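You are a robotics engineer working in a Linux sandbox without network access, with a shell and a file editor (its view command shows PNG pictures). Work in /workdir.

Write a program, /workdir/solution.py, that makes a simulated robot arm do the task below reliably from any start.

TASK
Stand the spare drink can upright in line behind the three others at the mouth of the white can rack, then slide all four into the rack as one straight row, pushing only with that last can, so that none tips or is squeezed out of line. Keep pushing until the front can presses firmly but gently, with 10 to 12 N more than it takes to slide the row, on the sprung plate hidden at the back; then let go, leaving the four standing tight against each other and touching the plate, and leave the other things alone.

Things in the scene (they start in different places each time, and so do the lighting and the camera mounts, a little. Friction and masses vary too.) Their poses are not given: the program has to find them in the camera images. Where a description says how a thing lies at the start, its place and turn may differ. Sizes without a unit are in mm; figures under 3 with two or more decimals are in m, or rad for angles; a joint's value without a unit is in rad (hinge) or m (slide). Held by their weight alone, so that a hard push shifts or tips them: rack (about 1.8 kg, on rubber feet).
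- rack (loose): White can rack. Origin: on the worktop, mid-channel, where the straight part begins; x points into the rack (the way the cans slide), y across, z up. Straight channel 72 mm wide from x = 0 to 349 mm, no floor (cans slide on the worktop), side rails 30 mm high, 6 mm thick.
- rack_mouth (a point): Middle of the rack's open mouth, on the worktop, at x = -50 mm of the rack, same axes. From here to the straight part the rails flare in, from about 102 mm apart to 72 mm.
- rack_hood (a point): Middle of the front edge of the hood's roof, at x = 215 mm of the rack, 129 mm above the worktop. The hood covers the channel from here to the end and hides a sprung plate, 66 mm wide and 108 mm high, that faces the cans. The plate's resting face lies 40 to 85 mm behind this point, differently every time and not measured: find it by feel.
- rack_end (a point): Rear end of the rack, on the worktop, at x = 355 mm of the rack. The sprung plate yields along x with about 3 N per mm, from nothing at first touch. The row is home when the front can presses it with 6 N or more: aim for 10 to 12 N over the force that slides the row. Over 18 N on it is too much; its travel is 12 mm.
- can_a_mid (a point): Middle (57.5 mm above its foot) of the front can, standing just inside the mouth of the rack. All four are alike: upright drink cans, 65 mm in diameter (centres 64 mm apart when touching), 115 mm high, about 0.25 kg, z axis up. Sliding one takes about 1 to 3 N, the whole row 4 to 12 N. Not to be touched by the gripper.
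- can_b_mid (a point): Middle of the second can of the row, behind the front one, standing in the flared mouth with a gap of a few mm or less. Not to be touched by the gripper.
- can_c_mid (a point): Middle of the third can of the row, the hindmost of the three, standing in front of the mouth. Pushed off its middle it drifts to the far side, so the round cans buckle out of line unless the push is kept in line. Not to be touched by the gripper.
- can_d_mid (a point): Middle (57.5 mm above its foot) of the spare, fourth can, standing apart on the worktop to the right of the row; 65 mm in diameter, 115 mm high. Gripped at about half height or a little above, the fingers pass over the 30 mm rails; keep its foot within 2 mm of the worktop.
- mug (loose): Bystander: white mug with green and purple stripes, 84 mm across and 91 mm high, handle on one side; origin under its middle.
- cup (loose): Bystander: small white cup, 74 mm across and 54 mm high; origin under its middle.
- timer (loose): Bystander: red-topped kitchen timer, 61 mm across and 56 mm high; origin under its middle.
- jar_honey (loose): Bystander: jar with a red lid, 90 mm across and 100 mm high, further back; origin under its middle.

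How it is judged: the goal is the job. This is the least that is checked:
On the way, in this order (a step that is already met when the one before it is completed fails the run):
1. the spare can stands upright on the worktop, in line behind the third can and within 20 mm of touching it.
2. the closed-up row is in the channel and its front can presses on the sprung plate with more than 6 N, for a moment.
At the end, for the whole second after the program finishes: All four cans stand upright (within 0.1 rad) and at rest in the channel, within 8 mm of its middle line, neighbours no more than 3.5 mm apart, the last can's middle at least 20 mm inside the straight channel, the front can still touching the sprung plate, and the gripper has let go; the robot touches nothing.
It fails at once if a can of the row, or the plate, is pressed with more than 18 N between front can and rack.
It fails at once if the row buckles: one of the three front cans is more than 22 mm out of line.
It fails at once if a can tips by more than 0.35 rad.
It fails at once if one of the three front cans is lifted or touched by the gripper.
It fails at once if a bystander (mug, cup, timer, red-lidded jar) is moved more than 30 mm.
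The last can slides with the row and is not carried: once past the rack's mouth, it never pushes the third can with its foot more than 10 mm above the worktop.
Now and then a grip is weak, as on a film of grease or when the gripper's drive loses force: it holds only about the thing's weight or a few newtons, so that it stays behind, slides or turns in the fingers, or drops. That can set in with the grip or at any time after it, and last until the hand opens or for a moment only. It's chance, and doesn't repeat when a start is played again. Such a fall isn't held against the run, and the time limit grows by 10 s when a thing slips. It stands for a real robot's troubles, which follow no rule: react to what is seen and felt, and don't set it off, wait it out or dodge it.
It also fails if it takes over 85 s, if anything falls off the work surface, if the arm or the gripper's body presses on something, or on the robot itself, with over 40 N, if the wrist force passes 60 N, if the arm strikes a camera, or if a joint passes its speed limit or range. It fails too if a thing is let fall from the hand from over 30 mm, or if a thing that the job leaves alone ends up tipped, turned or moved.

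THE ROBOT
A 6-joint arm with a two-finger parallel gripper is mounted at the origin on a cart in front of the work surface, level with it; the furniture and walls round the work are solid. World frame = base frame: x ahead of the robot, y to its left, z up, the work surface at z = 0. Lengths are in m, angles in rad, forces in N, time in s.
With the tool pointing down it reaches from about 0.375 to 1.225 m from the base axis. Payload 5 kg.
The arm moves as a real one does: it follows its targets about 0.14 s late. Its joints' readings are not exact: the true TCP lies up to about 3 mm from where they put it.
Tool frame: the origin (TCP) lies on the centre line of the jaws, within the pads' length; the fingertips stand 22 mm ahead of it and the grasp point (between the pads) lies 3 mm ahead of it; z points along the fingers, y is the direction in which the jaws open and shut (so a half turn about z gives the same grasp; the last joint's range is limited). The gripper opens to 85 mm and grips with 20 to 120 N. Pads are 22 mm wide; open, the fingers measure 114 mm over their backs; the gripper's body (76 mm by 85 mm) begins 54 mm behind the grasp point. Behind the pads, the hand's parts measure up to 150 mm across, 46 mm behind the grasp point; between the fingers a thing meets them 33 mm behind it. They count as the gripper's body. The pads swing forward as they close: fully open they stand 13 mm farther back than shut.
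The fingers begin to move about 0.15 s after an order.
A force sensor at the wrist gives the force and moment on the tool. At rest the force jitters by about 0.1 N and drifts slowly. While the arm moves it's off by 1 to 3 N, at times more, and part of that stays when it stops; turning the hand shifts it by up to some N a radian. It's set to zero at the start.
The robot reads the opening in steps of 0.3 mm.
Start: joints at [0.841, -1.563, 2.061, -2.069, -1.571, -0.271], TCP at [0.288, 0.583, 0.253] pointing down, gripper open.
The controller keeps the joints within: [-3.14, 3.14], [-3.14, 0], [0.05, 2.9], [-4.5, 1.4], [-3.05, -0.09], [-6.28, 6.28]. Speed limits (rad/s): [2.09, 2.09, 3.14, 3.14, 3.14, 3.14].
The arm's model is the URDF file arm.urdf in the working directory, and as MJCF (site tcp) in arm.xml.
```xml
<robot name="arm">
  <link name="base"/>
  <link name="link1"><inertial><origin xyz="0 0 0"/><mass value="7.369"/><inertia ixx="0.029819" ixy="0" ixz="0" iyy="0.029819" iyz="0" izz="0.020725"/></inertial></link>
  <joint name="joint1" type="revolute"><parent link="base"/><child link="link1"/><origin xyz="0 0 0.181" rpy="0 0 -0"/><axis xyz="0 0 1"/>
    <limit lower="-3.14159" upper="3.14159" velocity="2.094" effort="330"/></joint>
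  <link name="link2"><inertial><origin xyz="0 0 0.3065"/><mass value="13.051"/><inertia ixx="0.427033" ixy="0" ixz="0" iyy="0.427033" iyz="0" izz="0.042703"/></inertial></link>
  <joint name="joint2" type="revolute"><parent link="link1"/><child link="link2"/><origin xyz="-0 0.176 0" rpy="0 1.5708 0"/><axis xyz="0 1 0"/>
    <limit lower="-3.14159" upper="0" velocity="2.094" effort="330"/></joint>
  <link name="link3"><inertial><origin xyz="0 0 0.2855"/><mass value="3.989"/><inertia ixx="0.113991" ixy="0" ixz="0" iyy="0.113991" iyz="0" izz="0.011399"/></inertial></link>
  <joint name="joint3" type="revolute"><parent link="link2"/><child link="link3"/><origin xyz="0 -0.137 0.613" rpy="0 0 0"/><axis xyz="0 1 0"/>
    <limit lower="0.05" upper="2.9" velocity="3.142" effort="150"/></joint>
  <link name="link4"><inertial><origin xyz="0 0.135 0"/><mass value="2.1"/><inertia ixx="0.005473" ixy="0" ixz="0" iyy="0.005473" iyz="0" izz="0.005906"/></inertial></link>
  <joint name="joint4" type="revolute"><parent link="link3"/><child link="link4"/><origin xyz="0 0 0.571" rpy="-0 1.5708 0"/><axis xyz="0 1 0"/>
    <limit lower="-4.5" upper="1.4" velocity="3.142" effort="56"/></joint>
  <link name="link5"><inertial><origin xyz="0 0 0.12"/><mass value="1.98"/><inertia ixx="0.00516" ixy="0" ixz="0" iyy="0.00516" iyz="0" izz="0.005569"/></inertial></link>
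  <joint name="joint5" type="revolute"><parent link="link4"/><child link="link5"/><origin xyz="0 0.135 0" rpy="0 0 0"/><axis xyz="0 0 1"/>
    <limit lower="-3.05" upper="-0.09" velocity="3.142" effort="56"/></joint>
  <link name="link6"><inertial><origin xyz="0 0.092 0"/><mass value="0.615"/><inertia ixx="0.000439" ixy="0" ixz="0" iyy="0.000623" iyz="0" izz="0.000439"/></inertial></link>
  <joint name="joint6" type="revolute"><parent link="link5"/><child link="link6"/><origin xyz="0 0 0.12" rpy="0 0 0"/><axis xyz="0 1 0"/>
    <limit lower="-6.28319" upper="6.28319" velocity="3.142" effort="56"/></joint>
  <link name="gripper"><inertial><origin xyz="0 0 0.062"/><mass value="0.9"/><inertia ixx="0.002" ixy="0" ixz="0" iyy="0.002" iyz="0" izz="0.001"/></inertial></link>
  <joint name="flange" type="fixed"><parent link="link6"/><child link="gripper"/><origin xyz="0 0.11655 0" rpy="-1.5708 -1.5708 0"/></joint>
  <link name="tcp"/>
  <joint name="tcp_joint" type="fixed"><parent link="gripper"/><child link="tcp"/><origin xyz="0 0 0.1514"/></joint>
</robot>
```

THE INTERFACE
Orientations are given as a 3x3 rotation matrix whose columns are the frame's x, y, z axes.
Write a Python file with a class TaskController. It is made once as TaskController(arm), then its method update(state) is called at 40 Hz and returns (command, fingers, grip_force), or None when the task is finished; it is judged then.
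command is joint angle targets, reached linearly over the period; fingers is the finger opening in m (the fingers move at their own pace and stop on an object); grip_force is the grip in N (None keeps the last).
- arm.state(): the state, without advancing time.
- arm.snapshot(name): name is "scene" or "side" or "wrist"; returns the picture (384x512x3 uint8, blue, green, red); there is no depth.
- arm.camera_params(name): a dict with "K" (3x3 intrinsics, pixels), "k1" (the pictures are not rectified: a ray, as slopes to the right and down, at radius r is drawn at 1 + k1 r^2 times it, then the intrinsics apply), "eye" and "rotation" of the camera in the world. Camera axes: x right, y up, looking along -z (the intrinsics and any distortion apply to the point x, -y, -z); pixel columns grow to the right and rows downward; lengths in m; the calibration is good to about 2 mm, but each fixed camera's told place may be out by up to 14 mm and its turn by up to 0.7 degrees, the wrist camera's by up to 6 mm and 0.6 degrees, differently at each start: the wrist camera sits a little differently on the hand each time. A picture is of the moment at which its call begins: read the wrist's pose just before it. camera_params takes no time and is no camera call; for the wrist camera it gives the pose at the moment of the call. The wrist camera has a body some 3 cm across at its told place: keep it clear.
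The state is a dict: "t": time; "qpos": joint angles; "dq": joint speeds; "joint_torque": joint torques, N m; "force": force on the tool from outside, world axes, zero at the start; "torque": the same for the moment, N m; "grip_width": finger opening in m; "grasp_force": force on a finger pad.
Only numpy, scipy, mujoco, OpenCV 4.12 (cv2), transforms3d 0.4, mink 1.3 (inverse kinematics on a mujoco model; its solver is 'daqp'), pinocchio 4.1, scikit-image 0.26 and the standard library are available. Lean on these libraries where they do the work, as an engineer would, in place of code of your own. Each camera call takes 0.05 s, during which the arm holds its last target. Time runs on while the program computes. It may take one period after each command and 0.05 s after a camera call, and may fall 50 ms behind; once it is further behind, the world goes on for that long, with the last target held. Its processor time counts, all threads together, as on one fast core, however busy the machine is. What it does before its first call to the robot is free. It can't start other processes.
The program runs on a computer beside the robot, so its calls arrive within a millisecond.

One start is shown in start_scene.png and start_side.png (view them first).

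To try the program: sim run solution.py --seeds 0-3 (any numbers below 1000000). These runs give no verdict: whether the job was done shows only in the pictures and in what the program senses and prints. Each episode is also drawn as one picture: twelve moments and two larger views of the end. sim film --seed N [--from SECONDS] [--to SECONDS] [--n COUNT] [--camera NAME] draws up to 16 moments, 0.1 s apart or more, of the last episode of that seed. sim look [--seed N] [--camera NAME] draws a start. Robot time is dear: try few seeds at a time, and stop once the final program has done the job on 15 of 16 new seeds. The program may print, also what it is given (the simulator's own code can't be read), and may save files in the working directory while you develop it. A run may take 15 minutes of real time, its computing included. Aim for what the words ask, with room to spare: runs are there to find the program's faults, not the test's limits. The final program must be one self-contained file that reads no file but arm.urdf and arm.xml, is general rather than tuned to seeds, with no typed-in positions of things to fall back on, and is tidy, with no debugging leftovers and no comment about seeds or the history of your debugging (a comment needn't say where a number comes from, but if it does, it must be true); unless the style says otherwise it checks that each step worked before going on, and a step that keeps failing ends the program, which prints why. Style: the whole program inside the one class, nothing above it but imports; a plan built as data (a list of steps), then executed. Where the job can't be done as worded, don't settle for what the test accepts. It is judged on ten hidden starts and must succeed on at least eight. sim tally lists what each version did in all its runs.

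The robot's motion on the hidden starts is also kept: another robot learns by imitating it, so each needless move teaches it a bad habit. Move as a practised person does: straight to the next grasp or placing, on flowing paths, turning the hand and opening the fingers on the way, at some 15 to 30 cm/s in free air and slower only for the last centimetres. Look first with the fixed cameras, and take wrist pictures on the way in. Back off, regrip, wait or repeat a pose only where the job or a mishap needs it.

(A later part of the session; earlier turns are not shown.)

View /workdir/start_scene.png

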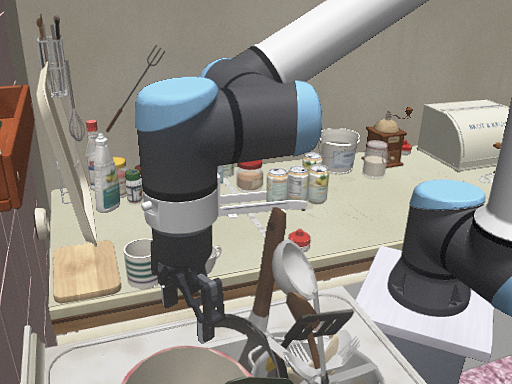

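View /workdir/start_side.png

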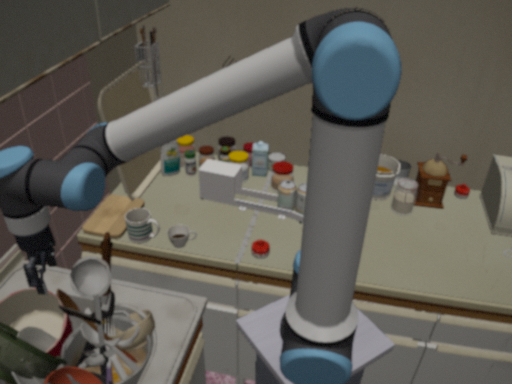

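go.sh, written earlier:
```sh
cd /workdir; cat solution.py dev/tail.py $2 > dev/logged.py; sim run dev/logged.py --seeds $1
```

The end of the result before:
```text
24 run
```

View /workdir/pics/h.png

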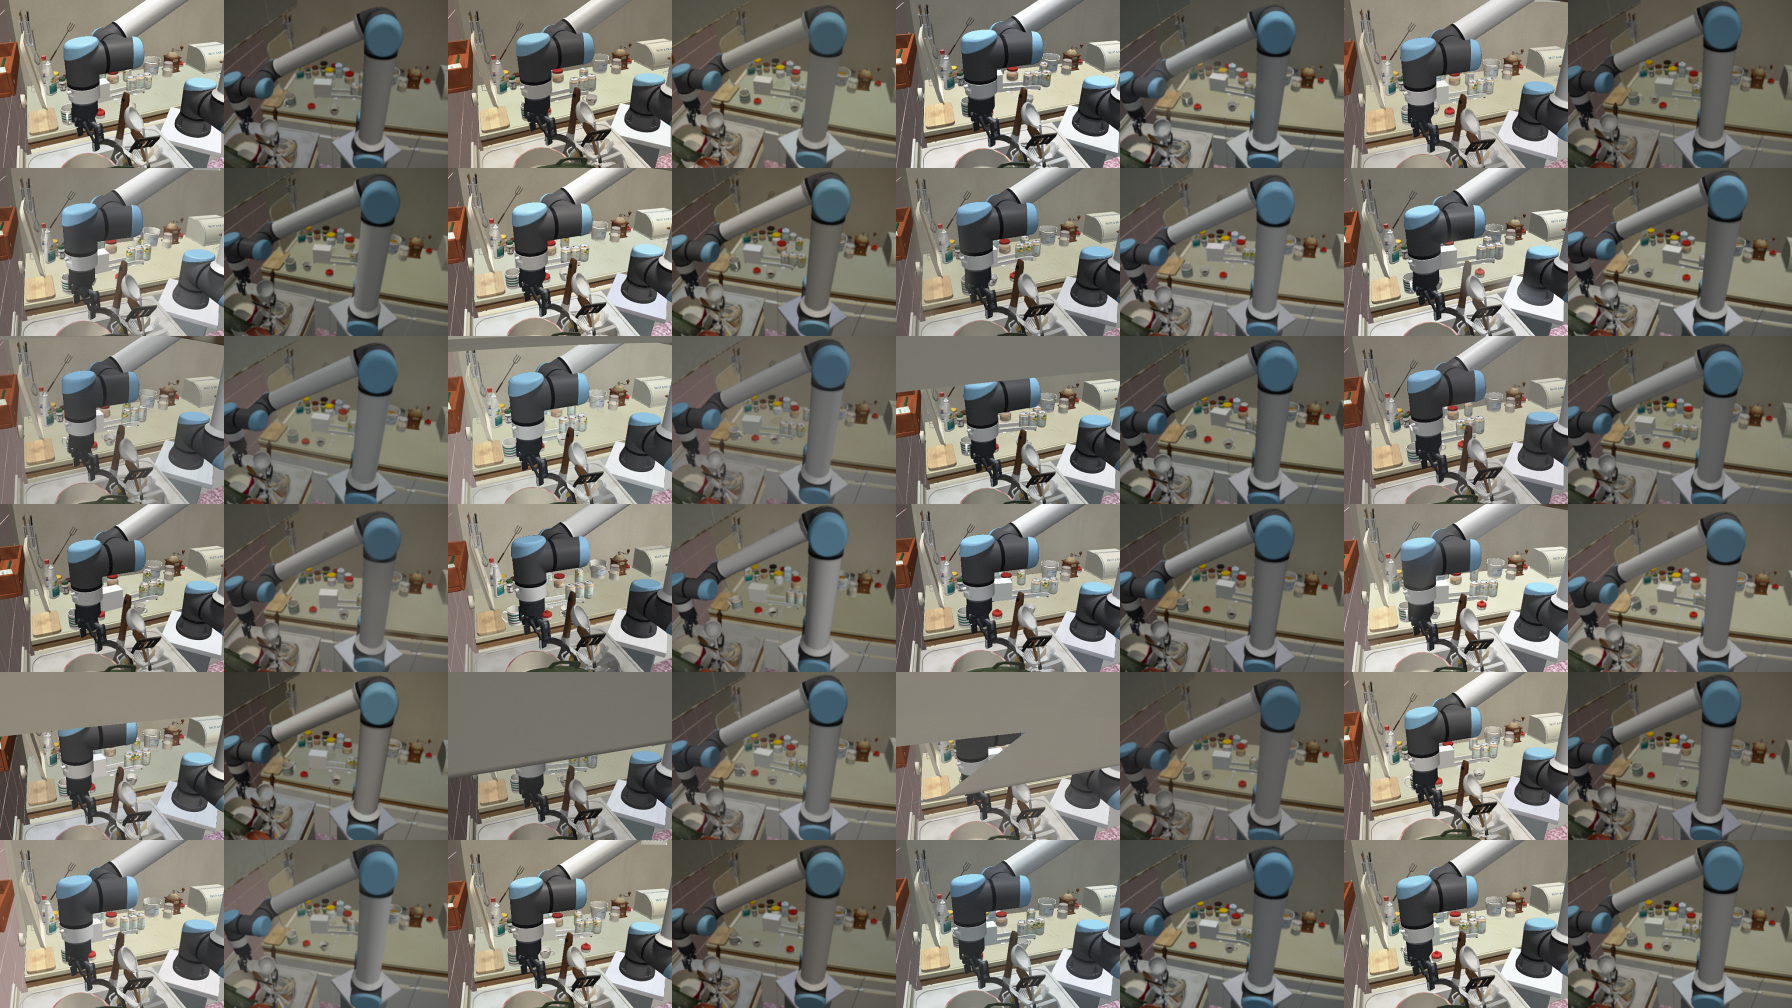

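```bash
cd /workdir && cat -n solution.py | sed -n 1,420p
```

```bash
cd /workdir && cat -n solution.py | sed -n 420,800p; cat dev/off.py dev/ed.py dev/common.py dev/go.sh; ls data | head -100
```

```text
     1	from collections import deque
     2	from functools import reduce
     3	from itertools import combinations
     4	from types import SimpleNamespace
     5	
     6	import cv2
     7	import mink
     8	import mujoco
     9	import numpy as np
    10	from scipy.optimize import least_squares
    11	
    12	
    13	class TaskController:
    14	    """Stands the spare can behind the row and pushes the row home with it.
    15	
    16	    The hand points down throughout, so a hand pose is (x, y, z, yaw). Frames on the
    17	    worktop are (x, y, yaw). Every step of the plan is a generator that yields once per
    18	    control period and returns None when it worked, or else the reason why it did not.
    19	    """
    20	
    21	    DT = 0.025
    22	    TRIES = 5
    23	    RACK, HAND = 4, 5
    24	
    25	    CAN_WIDTH, CAN_PITCH, CAN_HEIGHT, RIM_RADIUS = 0.065, 0.064, 0.115, 0.0271
    26	    RIM_FAINT, RIM_CLEAR = 0.36, 0.6  # match of a blurred or partly hidden rim, and of a sharp one
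    27	    USUAL_LAG = 0.003  # of the middle of a wrist picture's exposure behind its call
    28	    RAIL_Y, RAIL_Z, RAIL_WIDTH = 0.039, 0.030, 0.006
    29	    ROOF_FRONT, ROOF_MIDDLE, ROOF_Z, ROOF_WIDTH = 0.215, 0.285, 0.129, 0.084
    30	    PLATE_NEAREST, PLATE_FARTHEST, PLATE_RATE = 0.255, 0.300, 3000.0
    31	    ROW_AT_START = (0.040, -0.027, -0.094)  # rough places of the three cans along the rack
    32	
    33	    OPEN, AJAR, LIGHT_GRIP, FIRM_GRIP = 0.085, 0.077, 30.0, 100.0
    34	    TIP_FRONT, TIP_INNER, TIP_Z = 0.0092, 0.0428, 0.009  # open fingertips, in the tool frame
    35	    GRASP_Z = 0.091  # TCP height that leaves the lid a few mm clear of the palm
    36	    HOVER = (0.0008, 0.0018)  # range of the held can's foot above the worktop while it slides
    37	    MAX_TWIST = 0.5  # of the hand from the rack's heading; keeps the fingers off the third can
    38	
    39	    def __init__(self, arm):
    40	        self.arm = arm
    41	        cv2.setNumThreads(1)
    42	        model = mujoco.MjModel.from_xml_path("arm.xml")
    43	        self.sensed, self.commanded = mink.Configuration(model), mink.Configuration(model)
    44	        self.tool_task = mink.FrameTask("tcp", "site", position_cost=1.0, orientation_cost=1.0)
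    45	        self.ik_limits = [mink.ConfigurationLimit(model)]
    46	
    47	        regrip = dict(do=self.regrip)
    48	        press = dict(do=self.press_plate, args=dict(force=10.5, speed=0.012), mend=[regrip])
    49	        ease_off = dict(do=self.ease_off, args=dict(speed=0.005))
    50	        self.plan = [
    51	            dict(do=self.find_rack_roughly),
    52	            dict(do=self.fly_in_and_survey, args=dict(height=0.32, speed=0.28)),
    53	            dict(do=self.reach_spare, args=dict(speed=0.20)),
    54	            dict(do=self.grip, mend=[regrip]),
    55	            dict(do=self.stand_behind_row, args=dict(lift=0.012, gap=0.009, speed=0.16), mend=[regrip]),
    56	            dict(do=self.slide_row_in, args=dict(mouth_speed=0.03, speed=0.05), mend=[regrip]),
    57	            press,
    58	            ease_off,
    59	            dict(do=self.let_go, args=dict(height=0.18, speed=0.15), mend=[regrip, press, ease_off]),
    60	        ]
    61	
    62	        self.mount = np.zeros(6)  # correction to the wrist camera's place and turn, tool frame
    63	        self.lag = self.USUAL_LAG
    64	        self.rack = None
    65	        self.cans = None  # world xy of the front, second, third and spare can
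    66	        self.views = []
    67	        self.fingertips = None
    68	        self.fingers, self.grip_force = self.OPEN, self.LIGHT_GRIP
    69	        self.held_lid = None  # how the held can's lid looks from the hand
    70	        self.squeeze = 0.0  # the most that the pads have pressed in this grip
    71	        self.unwatched = 0  # periods since the hold was last looked at
    72	        self.weight = 0.0
    73	        self.friction = deque(maxlen=30)  # push per load on the worktop, while the row slid freely
    74	        self.floor_z = self.GRASP_Z  # TCP height at which the held can's foot is on the worktop
    75	        self.force_zero = np.zeros(3)
    76	        self.forces = deque(maxlen=40)
    77	        self.script = None
    78	        self.smoothing = 18  # periods over which the hand's path is rounded
    79	        self.head_start = 0
    80	        self.clock = 0.0  # the time up to which the lead point has been moved
    81	
    82	    # ------------------------------------------------------------------ execution
    83	
    84	    def update(self, state):
    85	        self._sense(state)
    86	        if self.script is None:
    87	            self.commanded.update(state["qpos"])
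    88	            self.clock = state["t"]
    89	            self._halt(self.hand)
    90	            self.script = self._execute(self.plan)
    91	        if next(self.script, "finished") == "finished":
    92	            return None
    93	        return self._joints_for(self._advance()), self.fingers, self.grip_force
    94	
    95	    def _execute(self, steps):
    96	        """Runs the steps in turn, mending and retrying one that fails; tells whether all worked."""
    97	        for step in steps:
    98	            name = step["do"].__name__
    99	            for attempt in range(1, self.TRIES + 1):
   100	                trouble = yield from step["do"](**step.get("args", {}))
   101	                if trouble is None:
   102	                    break
   103	                print(f"{self.now:.1f} s, {name}: {trouble}")
   104	                self._stop()
   105	                if attempt == self.TRIES or "mend" not in step or not (yield from self._execute(step["mend"])):
   106	                    print(f"Giving up on {name}.")
   107	                    return False
   108	        return True
   109	
   110	    # ------------------------------------------------------------------ steps
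   111	
   112	    def find_rack_roughly(self):
   113	        """Matches the row's lids (scene camera) and the hood's roof (side camera) together."""
   114	        cell = 0.005
   115	        grid = self._grid((0.55, 0.0), (0.40, 0.55), cell)
   116	        lids = cv2.dilate(self._lid_scores(self._snapshot("scene"), grid, cell), np.ones((3, 3)))
   117	        white = self._whiteness(self._top_view(self._snapshot("side"), grid, self.ROOF_Z))
   118	        best = 0.0
   119	        for rough_yaw in np.arange(-1.5, 1.6, 0.25):
   120	            # At their slant the two cameras can disagree by several centimetres.
   121	            roofs = cv2.dilate(self._roof_scores(white, rough_yaw, cell), np.ones((33, 33)))
   122	            for yaw in rough_yaw + np.array([-0.083, 0.0, 0.083]):
   123	                along = self._heading(yaw) / cell
   124	                row = np.cbrt(np.prod([self._shifted(lids, x * along) for x in self.ROW_AT_START], axis=0))
   125	                score = row * self._shifted(roofs, self.ROOF_MIDDLE * along)
   126	                if score.max() > best:
   127	                    best, self.rack = score.max(), np.r_[grid[self._peak(score)], yaw]
   128	        yield
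   129	        return None if best > 0.05 else "the fixed cameras show no rack with a row of cans"
   130	
   131	    def fly_in_and_survey(self, height, speed):
   132	        """Passes along the rack until the wrist camera has seen the hood and all four cans."""
   133	        def survey_route():
   134	            return [(self._rack_pose(0.08, -0.02, height), 0.65 * speed),
   135	                    (self._rack_pose(-0.24, -0.19, height - 0.02), 0.55 * speed)]
   136	
   137	        over_hood = self._rack_pose(0.29, 0.04, height)
   138	        clear_of_dishes = 0.75 * self.hand + 0.25 * over_hood
   139	        clear_of_dishes[:3] += [*(0.05 * self.hand[:2] / np.linalg.norm(self.hand[:2])), 0.04]
   140	        self.route = [(clear_of_dishes, speed), (over_hood, speed)] + survey_route()
   141	
   142	        cell, roofs = 0.003, 0
   143	        grid = self._grid(self._to_world(self.rack, (self.ROOF_MIDDLE, 0)), 0.20, cell)
   144	        for x in (0.33, 0.25):
   145	            view = yield from self._survey_picture(x)
   146	            white = self._whiteness(self._top_view(view, grid, self.ROOF_Z))
   147	            roofs = roofs + self._roof_scores(white, self.rack[2], cell)
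   148	        if roofs.max() < 0.25:
   149	            return "the wrist camera does not see the hood"
   150	        roof = grid[self._peak(roofs)]
   151	        self.rack[:2] = roof - self.ROOF_MIDDLE * self._heading(self.rack[2])
   152	        self.route = survey_route()
   153	
   154	        lids = {}  # place: how well its rim matched
   155	        for x in np.arange(0.16, -0.25, -0.05):
   156	            view = yield from self._survey_picture(x)
   157	            yield from self._collect_lids(view, lids)
   158	            if self._sort_cans(lids, roof):
   159	                return None
   160	        return "the wrist camera does not see a row of three cans and a spare"
   161	
   162	    def reach_spare(self, speed):
   163	        """Comes down round the spare can, working out exactly where things are on the way."""
   164	        self.route = [(self._over_spare(0.22), speed), (self._over_spare(0.15), 0.6 * speed)]
   165	        for view in self.views:
   166	            yield from self._measure(view)
   167	        self.fingertips = self._measure_fingertips()
   168	        while len(self.route) > 1:
   169	            yield
   170	        self.views.append((yield from self._wrist_view()))
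   171	        yield from self._measure(self.views[-1])
   172	        trouble = self._fit()
   173	        if trouble:
   174	            return trouble
   175	        self.fingers = self.AJAR
   176	        return (yield from self._move([(self._over_spare(0.15), 0.6 * speed), (self._over_spare(self.GRASP_Z), 0.09)]))
   177	
   178	    def grip(self):
   179	        """Closes lightly on the can under the hand, unless it is held already."""
   180	        if self.held_lid is not None:
   181	            return None
   182	        self.force_zero = self.force_zero + self._force(3)
   183	        self.fingers = self.CAN_WIDTH + 0.004
   184	        for _ in range(40):
   185	            yield
   186	            self.fingers = max(self.fingers - 0.001, 0.0)
   187	            if self.state["grasp_force"] > 0.5:
   188	                break
   189	        self.fingers = 0.0
   190	        yield from self._wait(0.05)
   191	        self.floor_z = self.hand[2] + 0.0004  # the firm grip will swing the pads down by this much
   192	        view = yield from self._wrist_view()
   193	        width = self.state["grip_width"]
   194	        if abs(width - self.CAN_WIDTH) > 0.005:
   195	            return f"the fingers stopped at {width * 1000:.0f} mm, not on the can"
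   196	        self.held_lid, self.squeeze = self._lid_patch(view, 0.0), self.LIGHT_GRIP
   197	        return None
   198	
   199	    def regrip(self):
   200	        """Lets the can stand, centres the open hand on it and closes again."""
   201	        yield from self.ease_off(speed=0.01)
   202	        yield from self._open()
   203	        yield from self._wait(0.3)
   204	        self.smoothing = 10
   205	        for height in (self.lead[2], self.GRASP_Z + 0.06):
   206	            yield from self._move([(np.r_[self.lead[:2], height, self.lead[3]], 0.12)])
   207	            centre, match = self._find_rim((yield from self._wrist_view()), self.hand[:2], 0.030)
   208	            if match > self.RIM_CLEAR:
   209	                break
   210	        else:
   211	            return "the spare can no longer stands under the hand"
   212	        self.cans[3] = centre
   213	        trouble = yield from self._move([(self._over_spare(height), 0.08), (self._over_spare(self.GRASP_Z), 0.08)])
   214	        return trouble or (yield from self.grip())
   215	
   216	    def stand_behind_row(self, lift, gap, speed):
   217	        """Carries the can low round the back of the row and sets it down in line."""
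   218	        def behind(back, aside, rise):
   219	            x, y = self._to_frame(self.rack, self.cans[2])
   220	            return self._rack_pose(x - self.CAN_PITCH - gap - back, y + aside, self.floor_z + rise)
   221	
   222	        self.smoothing = 16
   223	        self.route = [(self.lead + [0, 0, lift, 0], 0.06)]
   224	        aside = self._to_frame(self.rack, self.hand)[1] - self._to_frame(self.rack, self.cans[2])[1]
   225	        if abs(aside) > 0.03:
   226	            self.route.append((behind(0.006, np.clip(aside, -0.09, 0.09), lift), speed))
   227	        self.route += [(behind(0.0, 0.0, 0.008), speed), (behind(0.0, 0.0, 0.001), 0.04)]
   228	        while self._moving():
   229	            trouble, _ = yield from self._watch_hold(every=8)
   230	            if trouble:
   231	                return trouble
   232	
   233	        yield from self._wait(0.1)
   234	        self.weight = np.clip(-self._force(4)[2], 2.0, 3.0)
   235	        self.force_zero = self.force_zero + self._force(4) + [0, 0, self.weight]
   236	        if not (yield from self._set_down()):
   237	            return "the can's foot does not meet the worktop"
   238	        yield from self._wait(0.1)
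   239	        trouble, view = yield from self._watch_row(every=1)
   240	        if trouble:
   241	            return trouble
   242	        if self._gap(view) > 0.018:
   243	            return "the can stands too far behind the row"
   244	        # This still, close picture of the third can sharpens the whole fit, the rack's line included.
   245	        self._mark_lid(view, self.cans[2], 2, 0.0002)
   246	        self.views.append(view)
   247	        return self._fit()
   248	
   249	    def slide_row_in(self, mouth_speed, speed):
   250	        """Pushes the row along the rack's middle line to just short of the nearest plate.
   251	
   252	        The cans roll on each other like gears, so until the third can is between the rails,
   253	        turning the held one brings it back whenever it strays from the line.
   254	        """
   255	        self.smoothing = 6
   256	        end = self._spare_x_at(self.PLATE_NEAREST) - 0.016
   257	        while (x := self._to_frame(self.rack, self.lead)[0]) < end:
   258	            if self._push_force(4) > 20.0:
   259	                return "the row is jammed"
   260	            third_x, third_y = self._to_frame(self.rack, self.cans[2])
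   261	            touching = third_x - x < self.CAN_PITCH + 0.002
   262	            stray = third_y if touching and third_x < 0.0 else 0.0
   263	            if abs(stray) > 0.005 and np.sign(stray) * (self.rack[2] - self.hand[3]) > 0.95 * self.MAX_TWIST:
   264	                return "the third can is out of line and the hand can turn no further"
   265	            pace = np.interp(x, [-0.06, -0.04, end - 0.012, end], [mouth_speed, speed, speed, 0.012])
   266	            self._slide(pace, twist=-70.0 * stray)
   267	            trouble, _ = yield from self._watch_row(every=6)
   268	            if trouble:
   269	                return trouble
   270	        return None
   271	
   272	    def press_plate(self, force, speed):
   273	        """Feels for the plate, then presses it by `force` more than it takes to slide the row."""
   274	        self.smoothing = 6
   275	        full_travel = force / self.PLATE_RATE + 0.0008
   276	        touch = self._to_frame(self.rack, self.hand)[0]
   277	        wary_until = touch + 0.003 if self.friction else -np.inf  # on a retry the plate may be loaded already
   278	        felt = deque()
   279	        while (pressing := self._plate_force()) < force:
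   280	            x = self._to_frame(self.rack, self.hand)[0]
   281	            felt.append((x, self._push_force(1) / self._load_on_worktop(1)))
   282	            if pressing < 2.0:
   283	                touch = x - max(pressing, 0.0) / self.PLATE_RATE
   284	            if pressing > 6.5 and x - touch > full_travel:
   285	                print("The force has stopped growing: more would only slide the rack.")
   286	                break
   287	            if x > self._spare_x_at(self.PLATE_FARTHEST) + 0.010:
   288	                return "no plate was felt"
   289	            self._slide(np.interp(pressing, [1.0, 4.0], [0.003 if x < wary_until else speed, 0.0015]))
   290	            trouble, view = yield from self._watch_row(every=12)
   291	            if trouble:
   292	                return trouble
   293	            while view and felt[0][0] < x - full_travel:
   294	                self.friction.append(felt.popleft()[1])
   295	        self._stop()
   296	        travel = self._to_frame(self.rack, self.hand)[0] - touch
   297	        print(f"Pressed the plate with {pressing:.1f} N, {travel * 1000:.1f} mm past the first touch.")
   298	        return None
   299	
   300	    def ease_off(self, speed):
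   301	        """Lets the spring push the row back gently, so that it cannot fling the cans apart."""
   302	        start = self._to_frame(self.rack, self.hand)[0]
   303	        while self._push_force(3) > 2.0 and self._to_frame(self.rack, self.hand)[0] > start - 0.005:
   304	            self.velocity = np.r_[-speed * self._heading(self.rack[2]), 0, 0]
   305	            yield
   306	        self._stop()
   307	        return None
   308	
   309	    def let_go(self, height, speed):
   310	        """Sets the can down, opens, rises and looks at the result."""
   311	        yield from self._set_down()
   312	        yield from self._open()
   313	        self.smoothing = 14
   314	        yield from self._move([(np.r_[self.lead[:2], height, self.lead[3:]], speed)])
   315	        view = yield from self._wrist_view()
   316	        x = self._to_frame(self.rack, self.hand)[0]
   317	        found = [self._find_rim(view, self._to_world(self.rack, (x + n * self.CAN_PITCH, 0)), 0.014) for n in (0, 1)]
   318	        if min(match for _, match in found) < self.RIM_FAINT:
   319	            return "the last two cans are not where they belong"
   320	        if np.linalg.norm(found[0][0] - found[1][0]) > self.CAN_PITCH + 0.003:
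   321	            return "the last can does not touch the row"
   322	        print("The row is home.")
   323	        return None
   324	
   325	    # ------------------------------------------------------------------ sensing
   326	
   327	    def _sense(self, state):
   328	        self.state, self.now = state, state["t"]
   329	        self.sensed.update(state["qpos"])
   330	        tool = self.sensed.get_transform_frame_to_world("tcp", "site")
   331	        self.tool_place, self.tool_turn = tool.translation().copy(), tool.rotation().as_matrix()
   332	        self.hand = np.r_[self.tool_place, np.arctan2(self.tool_turn[1, 0], self.tool_turn[0, 0])]
   333	        self.forces.append(np.array(state["force"]))
   334	
   335	    def _force(self, samples):
   336	        return np.mean(list(self.forces)[-samples:], axis=0) - self.force_zero
   337	
   338	    def _push_force(self, samples):
   339	        return -self._force(samples)[:2] @ self._heading(self.rack[2])
   340	
   341	    def _support(self, samples):
   342	        """The upward force on the held can from what it touches."""
   343	        return self._force(samples)[2] + self.weight
   344	
   345	    def _plate_force(self):
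   346	        """The push beyond what slides the row; zero until that is known."""
   347	        if len(self.friction) < 8:
   348	            return 0.0
   349	        return self._push_force(3) - np.median(self.friction) * self._load_on_worktop(3)
   350	
   351	    def _load_on_worktop(self, samples):
   352	        """The three cans' weight and the downward drag of the held can on them."""
   353	        return 3 * self.weight + max(self._support(samples), -self.weight)
   354	
   355	    # ------------------------------------------------------------------ motion
   356	
   357	    def _halt(self, pose):
   358	        self.lead, self.route, self.velocity = pose.copy(), [], np.zeros(4)
   359	        self.trail = deque([pose.copy()] * 20, maxlen=20)
   360	
   361	    def _stop(self):
   362	        self._halt(np.r_[self.hand[:2], self.trail[-self.smoothing][2:]])
   363	
   364	    def _advance(self):
   365	        """Moves a lead point along the route; the hand follows its smoothed trail."""
   366	        due = round((self.now - self.clock) / self.DT) + 1 + self.head_start
   367	        self.clock += due * self.DT
   368	        for _ in range(min(due, 2)):
   369	            if self.route:
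   370	                goal, speed = self.route[0]
   371	                distance = np.linalg.norm((goal - self.lead) * [1, 1, 1, 0.1])
   372	                if distance <= speed * self.DT:
   373	                    self.lead = self.route.pop(0)[0]
   374	                else:
   375	                    self.lead = self.lead + (goal - self.lead) * speed * self.DT / distance
   376	            else:
   377	                self.lead = self.lead + self.velocity * self.DT
   378	            self.trail.append(self.lead)
   379	        weights = np.hanning(self.smoothing + 2)[1:-1]
   380	        return np.average(list(self.trail)[-self.smoothing:], axis=0, weights=weights)
   381	
   382	    def _joints_for(self, pose):
   383	        turn = mink.SO3.from_rpy_radians(np.pi, 0.0, pose[3])
   384	        self.tool_task.set_target(mink.SE3.from_rotation_and_translation(turn, pose[:3]))
   385	        for _ in range(2):
   386	            rates = mink.solve_ik(self.commanded, [self.tool_task], self.DT, "daqp", 1e-8, limits=self.ik_limits)
   387	            self.commanded.integrate_inplace(rates, self.DT)
   388	        return self.commanded.q
   389	
   390	    def _moving(self):
   391	        return bool(self.route) or np.abs(self.trail[-self.smoothing] - self.lead).max() > 1e-6
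   392	
   393	    def _move(self, route):
   394	        """Follows the route to its end; returns what went wrong, if anything."""
   395	        self.route = route
   396	        while self._moving():
   397	            if np.linalg.norm(self._force(3)) > 20.0:
   398	                return "the hand has met something"
   399	            yield
   400	        for _ in range(40):
   401	            if np.linalg.norm(self.hand[:3] - self.lead[:3]) < 0.001:
   402	                return None
   403	            yield
   404	        return "the hand does not get to its place"
   405	
   406	    def _wait(self, seconds):
   407	        for _ in range(round(seconds / self.DT)):
   408	            yield
   409	
   410	    def _open(self):
   411	        self.fingers, self.grip_force, self.held_lid = self.OPEN, self.LIGHT_GRIP, None
   412	        for _ in range(60):
   413	            if self.state["grip_width"] > self.OPEN - 0.003:
   414	                break
   415	            yield
   416	
   417	    def _set_down(self):
   418	        """Lowers the held can until the worktop carries it; tells whether it did."""
   419	        self.smoothing = 2
   420	        self.velocity = np.array([0, 0, -0.003, 0])
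```

```text
   420	        self.velocity = np.array([0, 0, -0.003, 0])
   421	        while self._support(1) < 2.5 and self.hand[2] > self.floor_z - 0.003:
   422	            yield
   423	        self.floor_z = self.hand[2]
   424	        self._halt(np.r_[self.lead[:2], self.floor_z, self.lead[3]])
   425	        return self._support(1) >= 2.5
   426	
   427	    def _slide(self, speed, twist=0.0):
   428	        """Sets the velocity along the rack's middle line, yielding a little to vertical drag."""
   429	        sideways = np.clip(-8.0 * self._to_frame(self.rack, self.lead)[1], -0.02, 0.02)
   430	        foot = self.lead[2] - self.floor_z
   431	        rise = np.clip(3e-5 * (self._support(2) - 1.5), *(12.0 * (np.array(self.HOVER) - foot)))
   432	        twisted = self.lead[3] - self.rack[2]
   433	        twist = np.clip(twist, max(-0.6, 8.0 * (-self.MAX_TWIST - twisted)), min(0.6, 8.0 * (self.MAX_TWIST - twisted)))
   434	        self.velocity = np.r_[self._turn(self.rack[2]) @ [speed, sideways], rise, twist]
   435	
   436	    def _rack_pose(self, x, y, z):
   437	        return np.r_[self._to_world(self.rack, (x, y)), z, self.rack[2]]
   438	
   439	    def _over_spare(self, z):
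   440	        return np.r_[self.cans[3], z, self.rack[2]]
   441	
   442	    def _spare_x_at(self, plate_x):
   443	        return plate_x - 3.5 * self.CAN_PITCH
   444	
   445	    # ------------------------------------------------------------------ plane geometry
   446	
   447	    @staticmethod
   448	    def _heading(yaw):
   449	        return np.array([np.cos(yaw), np.sin(yaw)])
   450	
   451	    @staticmethod
   452	    def _turn(yaw):
   453	        return np.array([[np.cos(yaw), -np.sin(yaw)], [np.sin(yaw), np.cos(yaw)]])
   454	
   455	    def _to_world(self, frame, points):
   456	        return np.asarray(points) @ self._turn(frame[2]).T + frame[:2]
   457	
   458	    def _to_frame(self, frame, points):
   459	        return (np.asarray(points)[..., :2] - frame[:2]) @ self._turn(frame[2])
   460	
   461	    @staticmethod
   462	    def _grid(centre, half, cell):
   463	        columns, rows = np.round(np.broadcast_to(half, 2) / cell).astype(int)
   464	        grid = np.empty((2 * rows + 1, 2 * columns + 1, 2), np.float32)
   465	        grid[..., 0] = centre[0] + cell * np.arange(-columns, columns + 1)
   466	        grid[..., 1] = centre[1] + cell * np.arange(-rows, rows + 1)[:, None]
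   467	        return grid
   468	
   469	    @staticmethod
   470	    def _peak(score):
   471	        return np.unravel_index(score.argmax(), score.shape)
   472	
   473	    @staticmethod
   474	    def _shifted(image, by):
   475	        return cv2.warpAffine(image, np.float32([[1, 0, -by[0]], [0, 1, -by[1]]]), image.shape[::-1])
   476	
   477	    # ------------------------------------------------------------------ cameras
   478	
   479	    def _snapshot(self, name):
   480	        """A picture with its camera's told pose, relative to what carries the camera."""
   481	        self._sense(self.arm.state())
   482	        told = self.arm.camera_params(name)
   483	        on_hand = name == "wrist"
   484	        place, turn = (self.tool_place, self.tool_turn) if on_hand else (np.zeros(3), np.eye(3))
   485	        velocity = on_hand * turn @ self.sensed.get_frame_jacobian("tcp", "site")[:3] @ self.state["dq"]
   486	        image = self.arm.snapshot(name)
   487	        self._sense(self.arm.state())
   488	        return SimpleNamespace(
   489	            image=image, level=np.percentile(image[::8, ::8, 1], 90), K=told["K"], k1=told["k1"],
   490	            on_hand=on_hand, place=place, turn=turn, velocity=velocity, marks=[],
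   491	            eye=turn.T @ (told["eye"] - place), axes=turn.T @ told["rotation"] * [1, -1, -1])
   492	
   493	    def _wrist_view(self):
   494	        """The target runs one period ahead first, to even out the hold during the picture."""
   495	        self.head_start = 1
   496	        yield
   497	        self.head_start = 0
   498	        return self._snapshot("wrist")
   499	
   500	    def _survey_picture(self, x):
   501	        """Takes and keeps a wrist picture once the hand is over the rack and has passed x."""
   502	        while np.any(self._to_frame(self.rack, self.hand) > (x, 0.12)) and self._moving():
   503	            yield
   504	        self.views.append((yield from self._wrist_view()))
   505	        return self.views[-1]
   506	
   507	    def _in_hand(self, view):
   508	        """The same picture, as seen from an upright frame at the TCP."""
   509	        still = dict(place=np.zeros(3), turn=np.diag([1.0, -1, -1]), velocity=np.zeros(3), marks=[])
   510	        return SimpleNamespace(**(vars(view) | still))
   511	
   512	    def _camera(self, view):
   513	        mount = self.mount if view.on_hand else np.zeros(6)
   514	        return (view.place - self.lag * view.velocity + view.turn @ (view.eye + mount[:3]),
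   515	                view.turn @ cv2.Rodrigues(mount[3:])[0] @ view.axes)
   516	
   517	    def _pixels(self, view, points, z):
   518	        eye, axes = self._camera(view)
   519	        to_camera = np.c_[axes[:2].T, axes.T @ (np.array([0, 0, z]) - eye)]
   520	        x, y, depth = cv2.split(cv2.transform(np.float32(points), to_camera))
   521	        depth = np.maximum(depth, 1e-3)
   522	        x, y = np.clip(x / depth, -1, 1), np.clip(y / depth, -1, 1)
   523	        bend = 1 + float(view.k1) * (x * x + y * y)
   524	        K = np.float32(view.K)
   525	        return K[0, 0] * x * bend + K[0, 2], K[1, 1] * y * bend + K[1, 2]
   526	
   527	    def _top_view(self, view, points, z):
   528	        """The picture's colours at points of the level plane z; about 1 where it is bright."""
   529	        colours = cv2.remap(view.image, *self._pixels(view, points, z), cv2.INTER_LINEAR)
   530	        return np.float32(colours) / np.float32(view.level)
   531	
   532	    # ------------------------------------------------------------------ finding things
   533	
   534	    @staticmethod
   535	    def _whiteness(colours):
   536	        b, g, r = cv2.split(colours)
   537	        return np.maximum(3 * np.minimum(np.minimum(b, g), r) - 2 * np.maximum(np.maximum(b, g), r), 0)
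   538	
   539	    def _lid_scores(self, view, grid, cell):
   540	        """High on a white disc with a dark drinking hole and an orange band round it."""
   541	        colours = self._top_view(view, grid, self.CAN_HEIGHT)
   542	        radius = np.linalg.norm(self._grid((0, 0), 0.042, cell), axis=2)
   543	
   544	        def ring(inner, outer):
   545	            inside = np.float32((radius >= inner) & (radius < outer))
   546	            return inside / inside.sum()
   547	
   548	        b, g, r = cv2.split(colours)
   549	        orange = np.clip(np.minimum(r - g, g - b) / (r + 0.1), 0, 0.15)
   550	        dark = cv2.morphologyEx(g, cv2.MORPH_BLACKHAT, np.ones((int(0.011 / cell) * 2 + 1,) * 2))
   551	        disc = cv2.filter2D(self._whiteness(colours), -1, ring(0, 0.023) - ring(0.029, 0.038))
   552	        band = cv2.filter2D(orange, -1, ring(0.027, 0.042) - ring(0, 0.020))
   553	        hole = cv2.filter2D(dark, -1, ring(0, 0.020))
   554	        return np.maximum(disc, 0) * np.clip(band / 0.015, 0, 1) * np.clip(hole / 0.06, 0, 1)
   555	
   556	    def _roof_scores(self, white, yaw, cell):
   557	        """High at the middle of a white rectangle of the roof's size."""
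   558	        local = np.abs(self._to_frame(np.array([0, 0, yaw]), self._grid((0, 0), 0.10, cell)))
   559	        outside = (local - [self.ROOF_MIDDLE - self.ROOF_FRONT, self.ROOF_WIDTH / 2]).max(axis=2)
   560	        roof, border = np.float32(outside < 0), np.float32((outside > 0) & (outside < 0.015))
   561	        return np.maximum(cv2.filter2D(white, -1, roof / roof.sum() - border / border.sum()), 0)
   562	
   563	    def _collect_lids(self, view, lids):
   564	        """Adds the lids of this picture to those seen before, keeping the best sighting of each."""
   565	        cell = 0.004
   566	        grid = self._grid(self._to_world(self.rack, (-0.05, -0.14)), 0.32, cell)
   567	        score = self._lid_scores(view, grid, cell)
   568	        peaks = (score > 0.2) & (score == cv2.dilate(score, np.ones((15, 15))))
   569	        for guess in grid[peaks]:
   570	            same = next((place for place in lids if np.linalg.norm(guess - place) < 0.04), None)
   571	            best = lids.get(same, self.RIM_FAINT)
   572	            if best < self.RIM_CLEAR:
   573	                yield
   574	                centre, match = self._find_rim(view, guess, 0.008)
   575	                if match > best:
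   576	                    lids.pop(same, None)
   577	                    lids[tuple(centre)] = match
   578	
   579	    def _sort_cans(self, lids, roof):
   580	        """Looks for three lids in line with the hood and a fourth to their right."""
   581	        lids = np.array(sorted(lids, key=lambda lid: np.linalg.norm(lid - roof)))
   582	        for row in map(list, combinations(range(len(lids)), 3)):
   583	            yaw = np.arctan2(*(roof - lids[row].mean(axis=0))[::-1])
   584	            rack = np.r_[roof - self.ROOF_MIDDLE * self._heading(yaw), yaw]
   585	            x, y = self._to_frame(rack, lids).T
   586	            in_line = np.abs(y[row]).max() < 0.015 and np.abs(x[row] - self.ROW_AT_START).max() < 0.04
   587	            if in_line and y.min() < -0.06:
   588	                self.rack, self.cans = rack, lids[row + [np.where(y < -0.06, y, -1).argmax()]]
   589	                return True
   590	        return False
   591	
   592	    def _find_rim(self, view, guess, reach):
   593	        """Centre of the lid's thin bright rim near `guess`, and how well it matches (0 to 1)."""
   594	        cell = 0.0005
   595	        blue = self._top_view(view, self._grid(guess, 0.030 + reach, cell), self.CAN_HEIGHT)[..., 0]
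   596	        ridge = np.clip((cv2.GaussianBlur(blue, (0, 0), 0.8) - cv2.GaussianBlur(blue, (0, 0), 3)) / 0.05, -1, 1)
   597	        radius = np.linalg.norm(self._grid((0, 0), 0.030, cell), axis=2)
   598	        # An error in the camera's height makes the rim look a little larger or smaller.
   599	        rims = [np.float32(np.exp(-0.5 * ((radius - self.RIM_RADIUS) / cell + n) ** 2)) for n in (-1, 0, 1)]
   600	        score = max((cv2.matchTemplate(ridge, rim / rim.sum(), cv2.TM_CCORR) for rim in rims), key=np.max)
   601	        places = self._grid(guess, reach, cell)
   602	        peak = self._peak(score)
   603	        weights = np.maximum(score - 0.8 * score[peak], 0) * (np.linalg.norm(places - places[peak], axis=2) < 3 * cell)
   604	        return np.average(places.reshape(-1, 2), axis=0, weights=weights.ravel() + 1e-9), score[peak]
   605	
   606	    def _find_edge(self, view, frame, point, normal, length, z, reach, width=None):
   607	        """A straight edge that darkens along `normal`, or a bright strip if `width` is given.
   608	
   609	        Returns its world place near `point` of the frame, or None if it is not clearly seen.
   610	        """
   611	        cell = 0.0005
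   612	        strip = self._grid((0, 0), (reach + 0.006, length / 2), cell)[::3]
   613	        points = self._to_world(frame, point + strip @ [normal, (-normal[1], normal[0])])
   614	        colours = self._top_view(view, points, z)
   615	        if colours.max(axis=2).min() == 0:
   616	            return None
   617	        profile = np.median(colours[..., 0], axis=0)
   618	        fall = -np.convolve(profile, [1, 2, 1, 0, -1, -2, -1], "same") / 4
   619	        if width:
   620	            half = round(width / 2 / cell)
   621	            fall = 2 * np.sqrt(np.maximum(np.roll(fall, -half), 0) * np.maximum(-np.roll(fall, half), 0))
   622	        offsets = strip[0, :, 0]
   623	        fall[np.abs(offsets) > reach] = 0
   624	        if fall.max() < 0.10:
   625	            return None
   626	        weights = np.maximum(fall - 0.6 * fall.max(), 0) * (np.abs(offsets - offsets[fall.argmax()]) < 0.002)
   627	        return self._to_world(frame, point + np.average(offsets, weights=weights) * np.array(normal))
   628	
   629	    def _mark(self, view, seen, z, body, point, normal, sigma):
   630	        """Notes that the ray through `seen` meets the line (point, normal) of a body.
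   631	
   632	        Bodies 0 to 3 are the cans; then come RACK and HAND.
   633	        """
   634	        eye, axes = self._camera(view)
   635	        ray = view.axes @ axes.T @ (np.r_[seen, z] - eye)
   636	        view.marks.append((view.place, view.velocity, view.turn, view.eye, ray, z, body, point, normal, sigma))
   637	
   638	    def _mark_lid(self, view, centre, body, sigma):
   639	        for normal in ((1, 0), (0, 1)):
   640	            self._mark(view, centre, self.CAN_HEIGHT, body, (0, 0), normal, sigma)
   641	
   642	    def _measure(self, view):
   643	        """Marks the lids, the rails and the roof's front edge in one wrist picture."""
   644	        eye = self._camera(view)[0]
   645	        for body, can in enumerate(self.cans):
   646	            centre, match = self._find_rim(view, can, 0.010)
   647	            if match > self.RIM_FAINT:
   648	                self._mark_lid(view, centre, body, 0.0003 if match > self.RIM_CLEAR else 0.0012)
   649	        yield
   650	
   651	        lines = [((x, y), (0, 1), 0.03, self.RAIL_Z, self.RAIL_WIDTH)
   652	                 for x in (0.025, 0.075, 0.125, 0.175) for y in (-self.RAIL_Y, self.RAIL_Y)]
   653	        lines.append(((self.ROOF_FRONT, 0), (-1, 0), 0.04, self.ROOF_Z, None))
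   654	        for point, normal, length, z, width in lines:
   655	            spot = self._to_world(self.rack, point)
   656	            sight = spot + np.outer(np.linspace(0, max(self.CAN_HEIGHT - z, 0) / (eye[2] - z), 5), eye[:2] - spot)
   657	            if width and np.linalg.norm(sight[:, None] - self.cans, axis=2).min() < 0.037:
   658	                continue
   659	            seen = self._find_edge(view, self.rack, np.array(point), normal, length, z, 0.010, width)
   660	            if seen is not None:
   661	                self._mark(view, seen, z, self.RACK, point, normal, 0.0006)
   662	        yield
   663	
   664	    def _measure_fingertips(self):
   665	        """Marks the open fingertips, which tie the wrist camera to the hand."""
   666	        view = self._in_hand(self.views[0])
   667	        brightest = reduce(cv2.max, (cv2.extractChannel(v.image, 1) for v in self.views))
   668	        view.image = cv2.merge([brightest] * 3)  # dark only where the fingers are
   669	        frame, z = np.zeros(3), -self.TIP_Z
   670	        for side in (-1, 1):
   671	            inner = np.array([0.0, side * self.TIP_INNER])
   672	            seen = inner
   673	            for length in (0.012, 0.008):
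   674	                seen = self._find_edge(view, frame, seen, (0, side), length, z, 0.010)
   675	                if seen is None:
   676	                    break
   677	                front = self._find_edge(view, frame, np.array([self.TIP_FRONT, seen[1] + side * 0.003]),
   678	                                        (-1, 0), 0.003, z, 0.010)
   679	                if front is None:
   680	                    break
   681	                seen = np.array([front[0] - self.TIP_FRONT, seen[1]])
   682	            else:
   683	                self._mark(view, seen, z, self.HAND, inner, (0, 1), 0.0003)
   684	                self._mark(view, front, z, self.HAND, (self.TIP_FRONT, 0), (1, 0), 0.0005)
   685	        return view
   686	
   687	    def _fit(self):
   688	        """Fits the wrist camera's mount and lag, the cans and the rack to all marks together."""
   689	        marks = [mark for view in self.views + [self.fingertips] for mark in view.marks]
   690	        place, velocity, turn, eye, ray, z, body, point, normal, sigma = map(np.array, zip(*marks))
   691	        start = np.r_[self.mount, self.cans.ravel(), self.rack, self.lag]
   692	        expected = np.r_[np.zeros(6), start[6:17], self.USUAL_LAG]
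   693	        spread = np.r_[[0.004] * 3, [0.007] * 3, [0.02] * 10, 0.1, 0.004]
   694	
   695	        def misfit(values):
   696	            origin = place - values[17] * velocity + np.einsum("nij,nj->ni", turn, eye + values[:3])
   697	            sight = np.einsum("nij,nj->ni", turn, ray @ cv2.Rodrigues(values[3:6])[0].T)
   698	            hit = origin[:, :2] + sight[:, :2] * ((z - origin[:, 2]) / sight[:, 2])[:, None]
   699	            local = hit - np.r_[values[6:16], 0, 0].reshape(6, 2)[body]
   700	            local[body == self.RACK] = local[body == self.RACK] @ self._turn(values[16])
   701	            return np.r_[((local - point) * normal).sum(axis=1) / sigma, (values - expected) / spread]
   702	
   703	        fit = least_squares(misfit, start, loss="soft_l1", x_scale=spread, ftol=1e-3, max_nfev=20)
   704	        self.mount, self.cans, self.rack, self.lag = fit.x[:6], fit.x[6:14].reshape(4, 2), fit.x[14:17], fit.x[17]
   705	        agreeing = np.bincount(body[np.abs(fit.fun[:len(body)]) < 3], minlength=6)
   706	        for count, needed, what in zip(agreeing[3:], (2, 8, 2), ("spare can", "rack", "fingertips")):
   707	            if count < needed:
   708	                return f"the wrist pictures do not agree on the {what}"
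   709	        return None
   710	
   711	    # ------------------------------------------------------------------ watching the push
   712	
   713	    def _watch_hold(self, every):
   714	        """Lets one period pass with the can in hand, taking a picture in one of `every`.
   715	
   716	        Returns what is wrong with the hold, if anything, and the picture, if one was taken.
   717	        """
   718	        if self.hand[2] > self.floor_z:  # only off the worktop, so as not to press the can onto it
   719	            self.grip_force = self.FIRM_GRIP
   720	        self.squeeze = max(self.squeeze, self.state["grasp_force"])
   721	        if self.state["grasp_force"] < 0.4 * self.squeeze:
   722	            return "the grip has gone slack", None
   723	        self.unwatched += 1
   724	        if self.unwatched < every:
   725	            yield
   726	            return None, None
   727	        self.unwatched = 0
   728	        view = yield from self._wrist_view()
   729	        return self._check_hold(view), view
   730	
   731	    def _lid_patch(self, view, margin):
   732	        """The part of the held can's lid and shoulder that the fingers leave in view."""
   733	        grid = self._grid((0.012, 0.0), 0.020 + margin, 0.0005)
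   734	        return self._top_view(self._in_hand(view), grid, self.CAN_HEIGHT - self.GRASP_Z)
   735	
   736	    def _check_hold(self, view):
   737	        """Compares the lid, seen from the hand, with how it looked when it was gripped."""
   738	        score = cv2.matchTemplate(self._lid_patch(view, 0.005), self.held_lid, cv2.TM_CCOEFF_NORMED)
   739	        shift = self._grid((0, 0), 0.005, 0.0005)[self._peak(score)]
   740	        if score.max() < 0.85 or np.any(np.abs(shift) > [0.0013, 0.003]):
   741	            return "the can has slipped in the fingers"
   742	        return None
   743	
   744	    def _watch_row(self, every):
   745	        """Like _watch_hold, and follows the third can, just ahead of the held one, in the pictures."""
   746	        trouble, view = yield from self._watch_hold(every)
   747	        if trouble or not view:
   748	            return trouble, view
   749	        x = self._to_frame(self.rack, view.place)[0] + self.CAN_PITCH
   750	        known = self._to_frame(self.rack, self.cans[2])
   751	        centre, match = self._find_rim(view, self._to_world(self.rack, (max(x, known[0]), known[1])), 0.012)
   752	        if match < self.RIM_FAINT:
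   753	            return "the third can is not in front of the spare", view
   754	        self.cans[2] = centre
   755	        if self._gap(view) < -0.003:
   756	            return "the can has turned in the fingers", view
   757	        return None, view
   758	
   759	    def _gap(self, view):
   760	        """Between the third can and where the held one should be."""
   761	        return np.linalg.norm(self.cans[2] - view.place[:2]) - self.CAN_PITCH
from common import *
import sys,time,os;os.chdir('/workdir');sys.path.insert(0,'/workdir')
from solution import TaskController as T
class Arm:
    def state(s): return s.p[2]
    def camera_params(s,n): return s.P[n][3] if n in s.P else s.p[3]
    def snapshot(s,n): return s.P[n][4] if n in s.P else s.p[4]
for k in range(6):
    D=pickle.load(open(f'data/c0_{k}.pkl','rb'));a=Arm();a.P={n:(0,0,0,*D[n]) for n in('scene','side')};a.p=(0,0,D['st']);c=T(a)
    t=time.process_time();print(list(c.find_rack_roughly()),c.rack,time.process_time()-t)
for f in sorted(glob.glob('data/c1_*')):
    P=pickle.load(open(f,'rb'))['pics'];a=Arm();a.P={'scene':P[0],'side':P[1]};a.p=P[0];c=T(a);list(c.find_rack_roughly());print(c.rack)
    it=iter((4,5,6,7,8,9,12))
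    def sp(x):
        a.p=P[next(it)];yield;c.views.append(c._snapshot('wrist'));return c.views[-1]
    c._survey_picture=sp;g=c.fly_in_and_survey(.29,.3);ts=[]
    try:
        while 1: t=time.process_time();next(g);ts.append(round((time.process_time()-t)*1e3))
    except StopIteration as e: print(e.value,ts,time.process_time()-t)
    ref=pickle.load(open(f.replace('c1_','pad_'),'rb'))[2]
    print(' mount',c.mount*1e3,'\n ref  ',ref[:6]*1e3,c.rack,'\n cans',c._to_frame(c.rack,c.cans).ravel()*1e3,'\n ref ',c._to_frame(c.rack,ref[6:].reshape(4,2)).ravel()*1e3)
import re
def sub(name,new,path='/workdir/solution.py'):
    s=open(path).read()
    m=re.search(r'^    def %s\(.*?(?=^    def |^    @|^    # ---|\Z)'%name,s,re.S|re.M);assert m,name
    open(path,'w').write(s[:m.start()]+(new.strip('\n')+'\n\n' if new.strip() else '')+s[m.end():])
def rep(a,b,path='/workdir/solution.py'):
    s=open(path).read();assert s.count(a)==1,(s.count(a),a);open(path,'w').write(s.replace(a,b))
import pickle,cv2,numpy as np,mujoco,glob
np.set_printoptions(precision=4,suppress=True,linewidth=160)
m=mujoco.MjModel.from_xml_path('/workdir/arm.xml');d=mujoco.MjData(m)
def fk(q):
    d.qpos[:]=q;mujoco.mj_kinematics(m,d);return d.site_xpos[0].copy(),d.site_xmat[0].reshape(3,3).copy()
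def proj(c,P):
    p=(np.asarray(P)-c['eye'])@c['rotation']; x=p[...,0]/-p[...,2]; y=-p[...,1]/-p[...,2]
    f=1+c['k1']*(x*x+y*y); K=c['K']
    return np.stack([K[0,0]*x*f+K[0,2],K[1,1]*y*f+K[1,2]],-1)
def ray(c,u):
    K=c['K'];s=(np.array(u,float)-K[:2,2])/K[0,0];t=s.copy()
    for _ in range(8): t=s/(1+c['k1']*(t*t).sum(-1,keepdims=True))
    v=np.stack([t[...,0],-t[...,1],-np.ones_like(t[...,0])],-1)@c['rotation'].T
    return v/np.linalg.norm(v,axis=-1,keepdims=True)
def onz(c,u,z):
    v=ray(c,u);return c['eye']+v*((z-c['eye'][2])/v[...,2:])
def tri(obs):
    A=0;b=0
    for c,u in obs:
        v=ray(c,u);M=np.eye(3)-np.outer(v,v);A=A+M;b=b+M@c['eye']
    return np.linalg.solve(A,b)
def plot(t,series,fn,W=1400,H=230):
    out=[];cols=[(0,0,220),(0,150,0),(220,0,0),(0,150,200),(200,0,200),(150,150,0)]
    t=np.asarray(t)
    for name,Y in series:
        Y=np.asarray(Y,float).reshape(len(t),-1);im=np.full((H,W,3),255,np.uint8);lo,hi=np.nanmin(Y),np.nanmax(Y)+1e-9
        X=60+(t-t[0])/(t[-1]-t[0])*(W-70);f=lambda y:H-15-(y-lo)/(hi-lo)*(H-30)
        for v in np.linspace(lo,hi,6): cv2.line(im,(60,int(f(v))),(W,int(f(v))),(225,)*3);cv2.putText(im,f'{v:.3g}',(0,int(f(v))+4),0,.4,(0,0,0))
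        for v in np.arange(np.ceil(t[0]),t[-1]): x=int(np.interp(v,t,X));cv2.line(im,(x,0),(x,H),(225,)*3);cv2.putText(im,f'{v:.0f}',(x,H-2),0,.4,(0,0,0))
        for j in range(Y.shape[1]): cv2.polylines(im,[(np.c_[X,f(Y[:,j])]*16).astype(np.int32)],False,cols[j%6],1,cv2.LINE_AA,4)
        cv2.putText(im,name,(70,14),0,.5,(0,0,0));out.append(im)
    cv2.imwrite(fn,np.vstack(out))
def ortho(c,im,ctr,z,half,res,yaw=0):
    g=np.arange(-half,half,res);U,V=np.meshgrid(g,g);cs,sn=np.cos(yaw),np.sin(yaw)
    P=np.stack([ctr[0]-V*cs+U*sn,ctr[1]-V*sn-U*cs,U*0+z],-1);u=proj(c,P).astype(np.float32)
    return cv2.remap(im,u[...,0],u[...,1],cv2.INTER_LINEAR)
cd /workdir; cat solution.py dev/tail.py $2 > dev/logged.py; sim run dev/logged.py --seeds $1
c0_0.pkl
c0_1.pkl
c0_111437.pkl
c0_118120.pkl
c0_118692.pkl
c0_118950.pkl
c0_119253.pkl
c0_119487.pkl
c0_121438.pkl
c0_122638.pkl
c0_123463.pkl
c0_127041.pkl
c0_127440.pkl
c0_127460.pkl
c0_132040.pkl
c0_132721.pkl
c0_133915.pkl
c0_134856.pkl
c0_138746.pkl
c0_139617.pkl
c0_141301.pkl
c0_145782.pkl
c0_146099.pkl
c0_151239.pkl
c0_152163.pkl
c0_153073.pkl
c0_2.pkl
c0_3.pkl
c0_4.pkl
c0_5.pkl
c1_1281.pkl
c1_2751.pkl
c1_3244.pkl
c1_3967.pkl
pad_1281.pkl
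pad_2751.pkl
pad_3244.pkl
pad_3967.pkl
r_1174.pkl
r_1281.pkl
r_1296.pkl
r_1497.pkl
r_1983.pkl
r_2240.pkl
r_2361.pkl
r_2597.pkl
r_2698.pkl
r_2751.pkl
r_3143.pkl
r_3194.pkl
r_3244.pkl
r_3346.pkl
r_3888.pkl
r_3967.pkl
r_4746.pkl
r_4778.pkl
```

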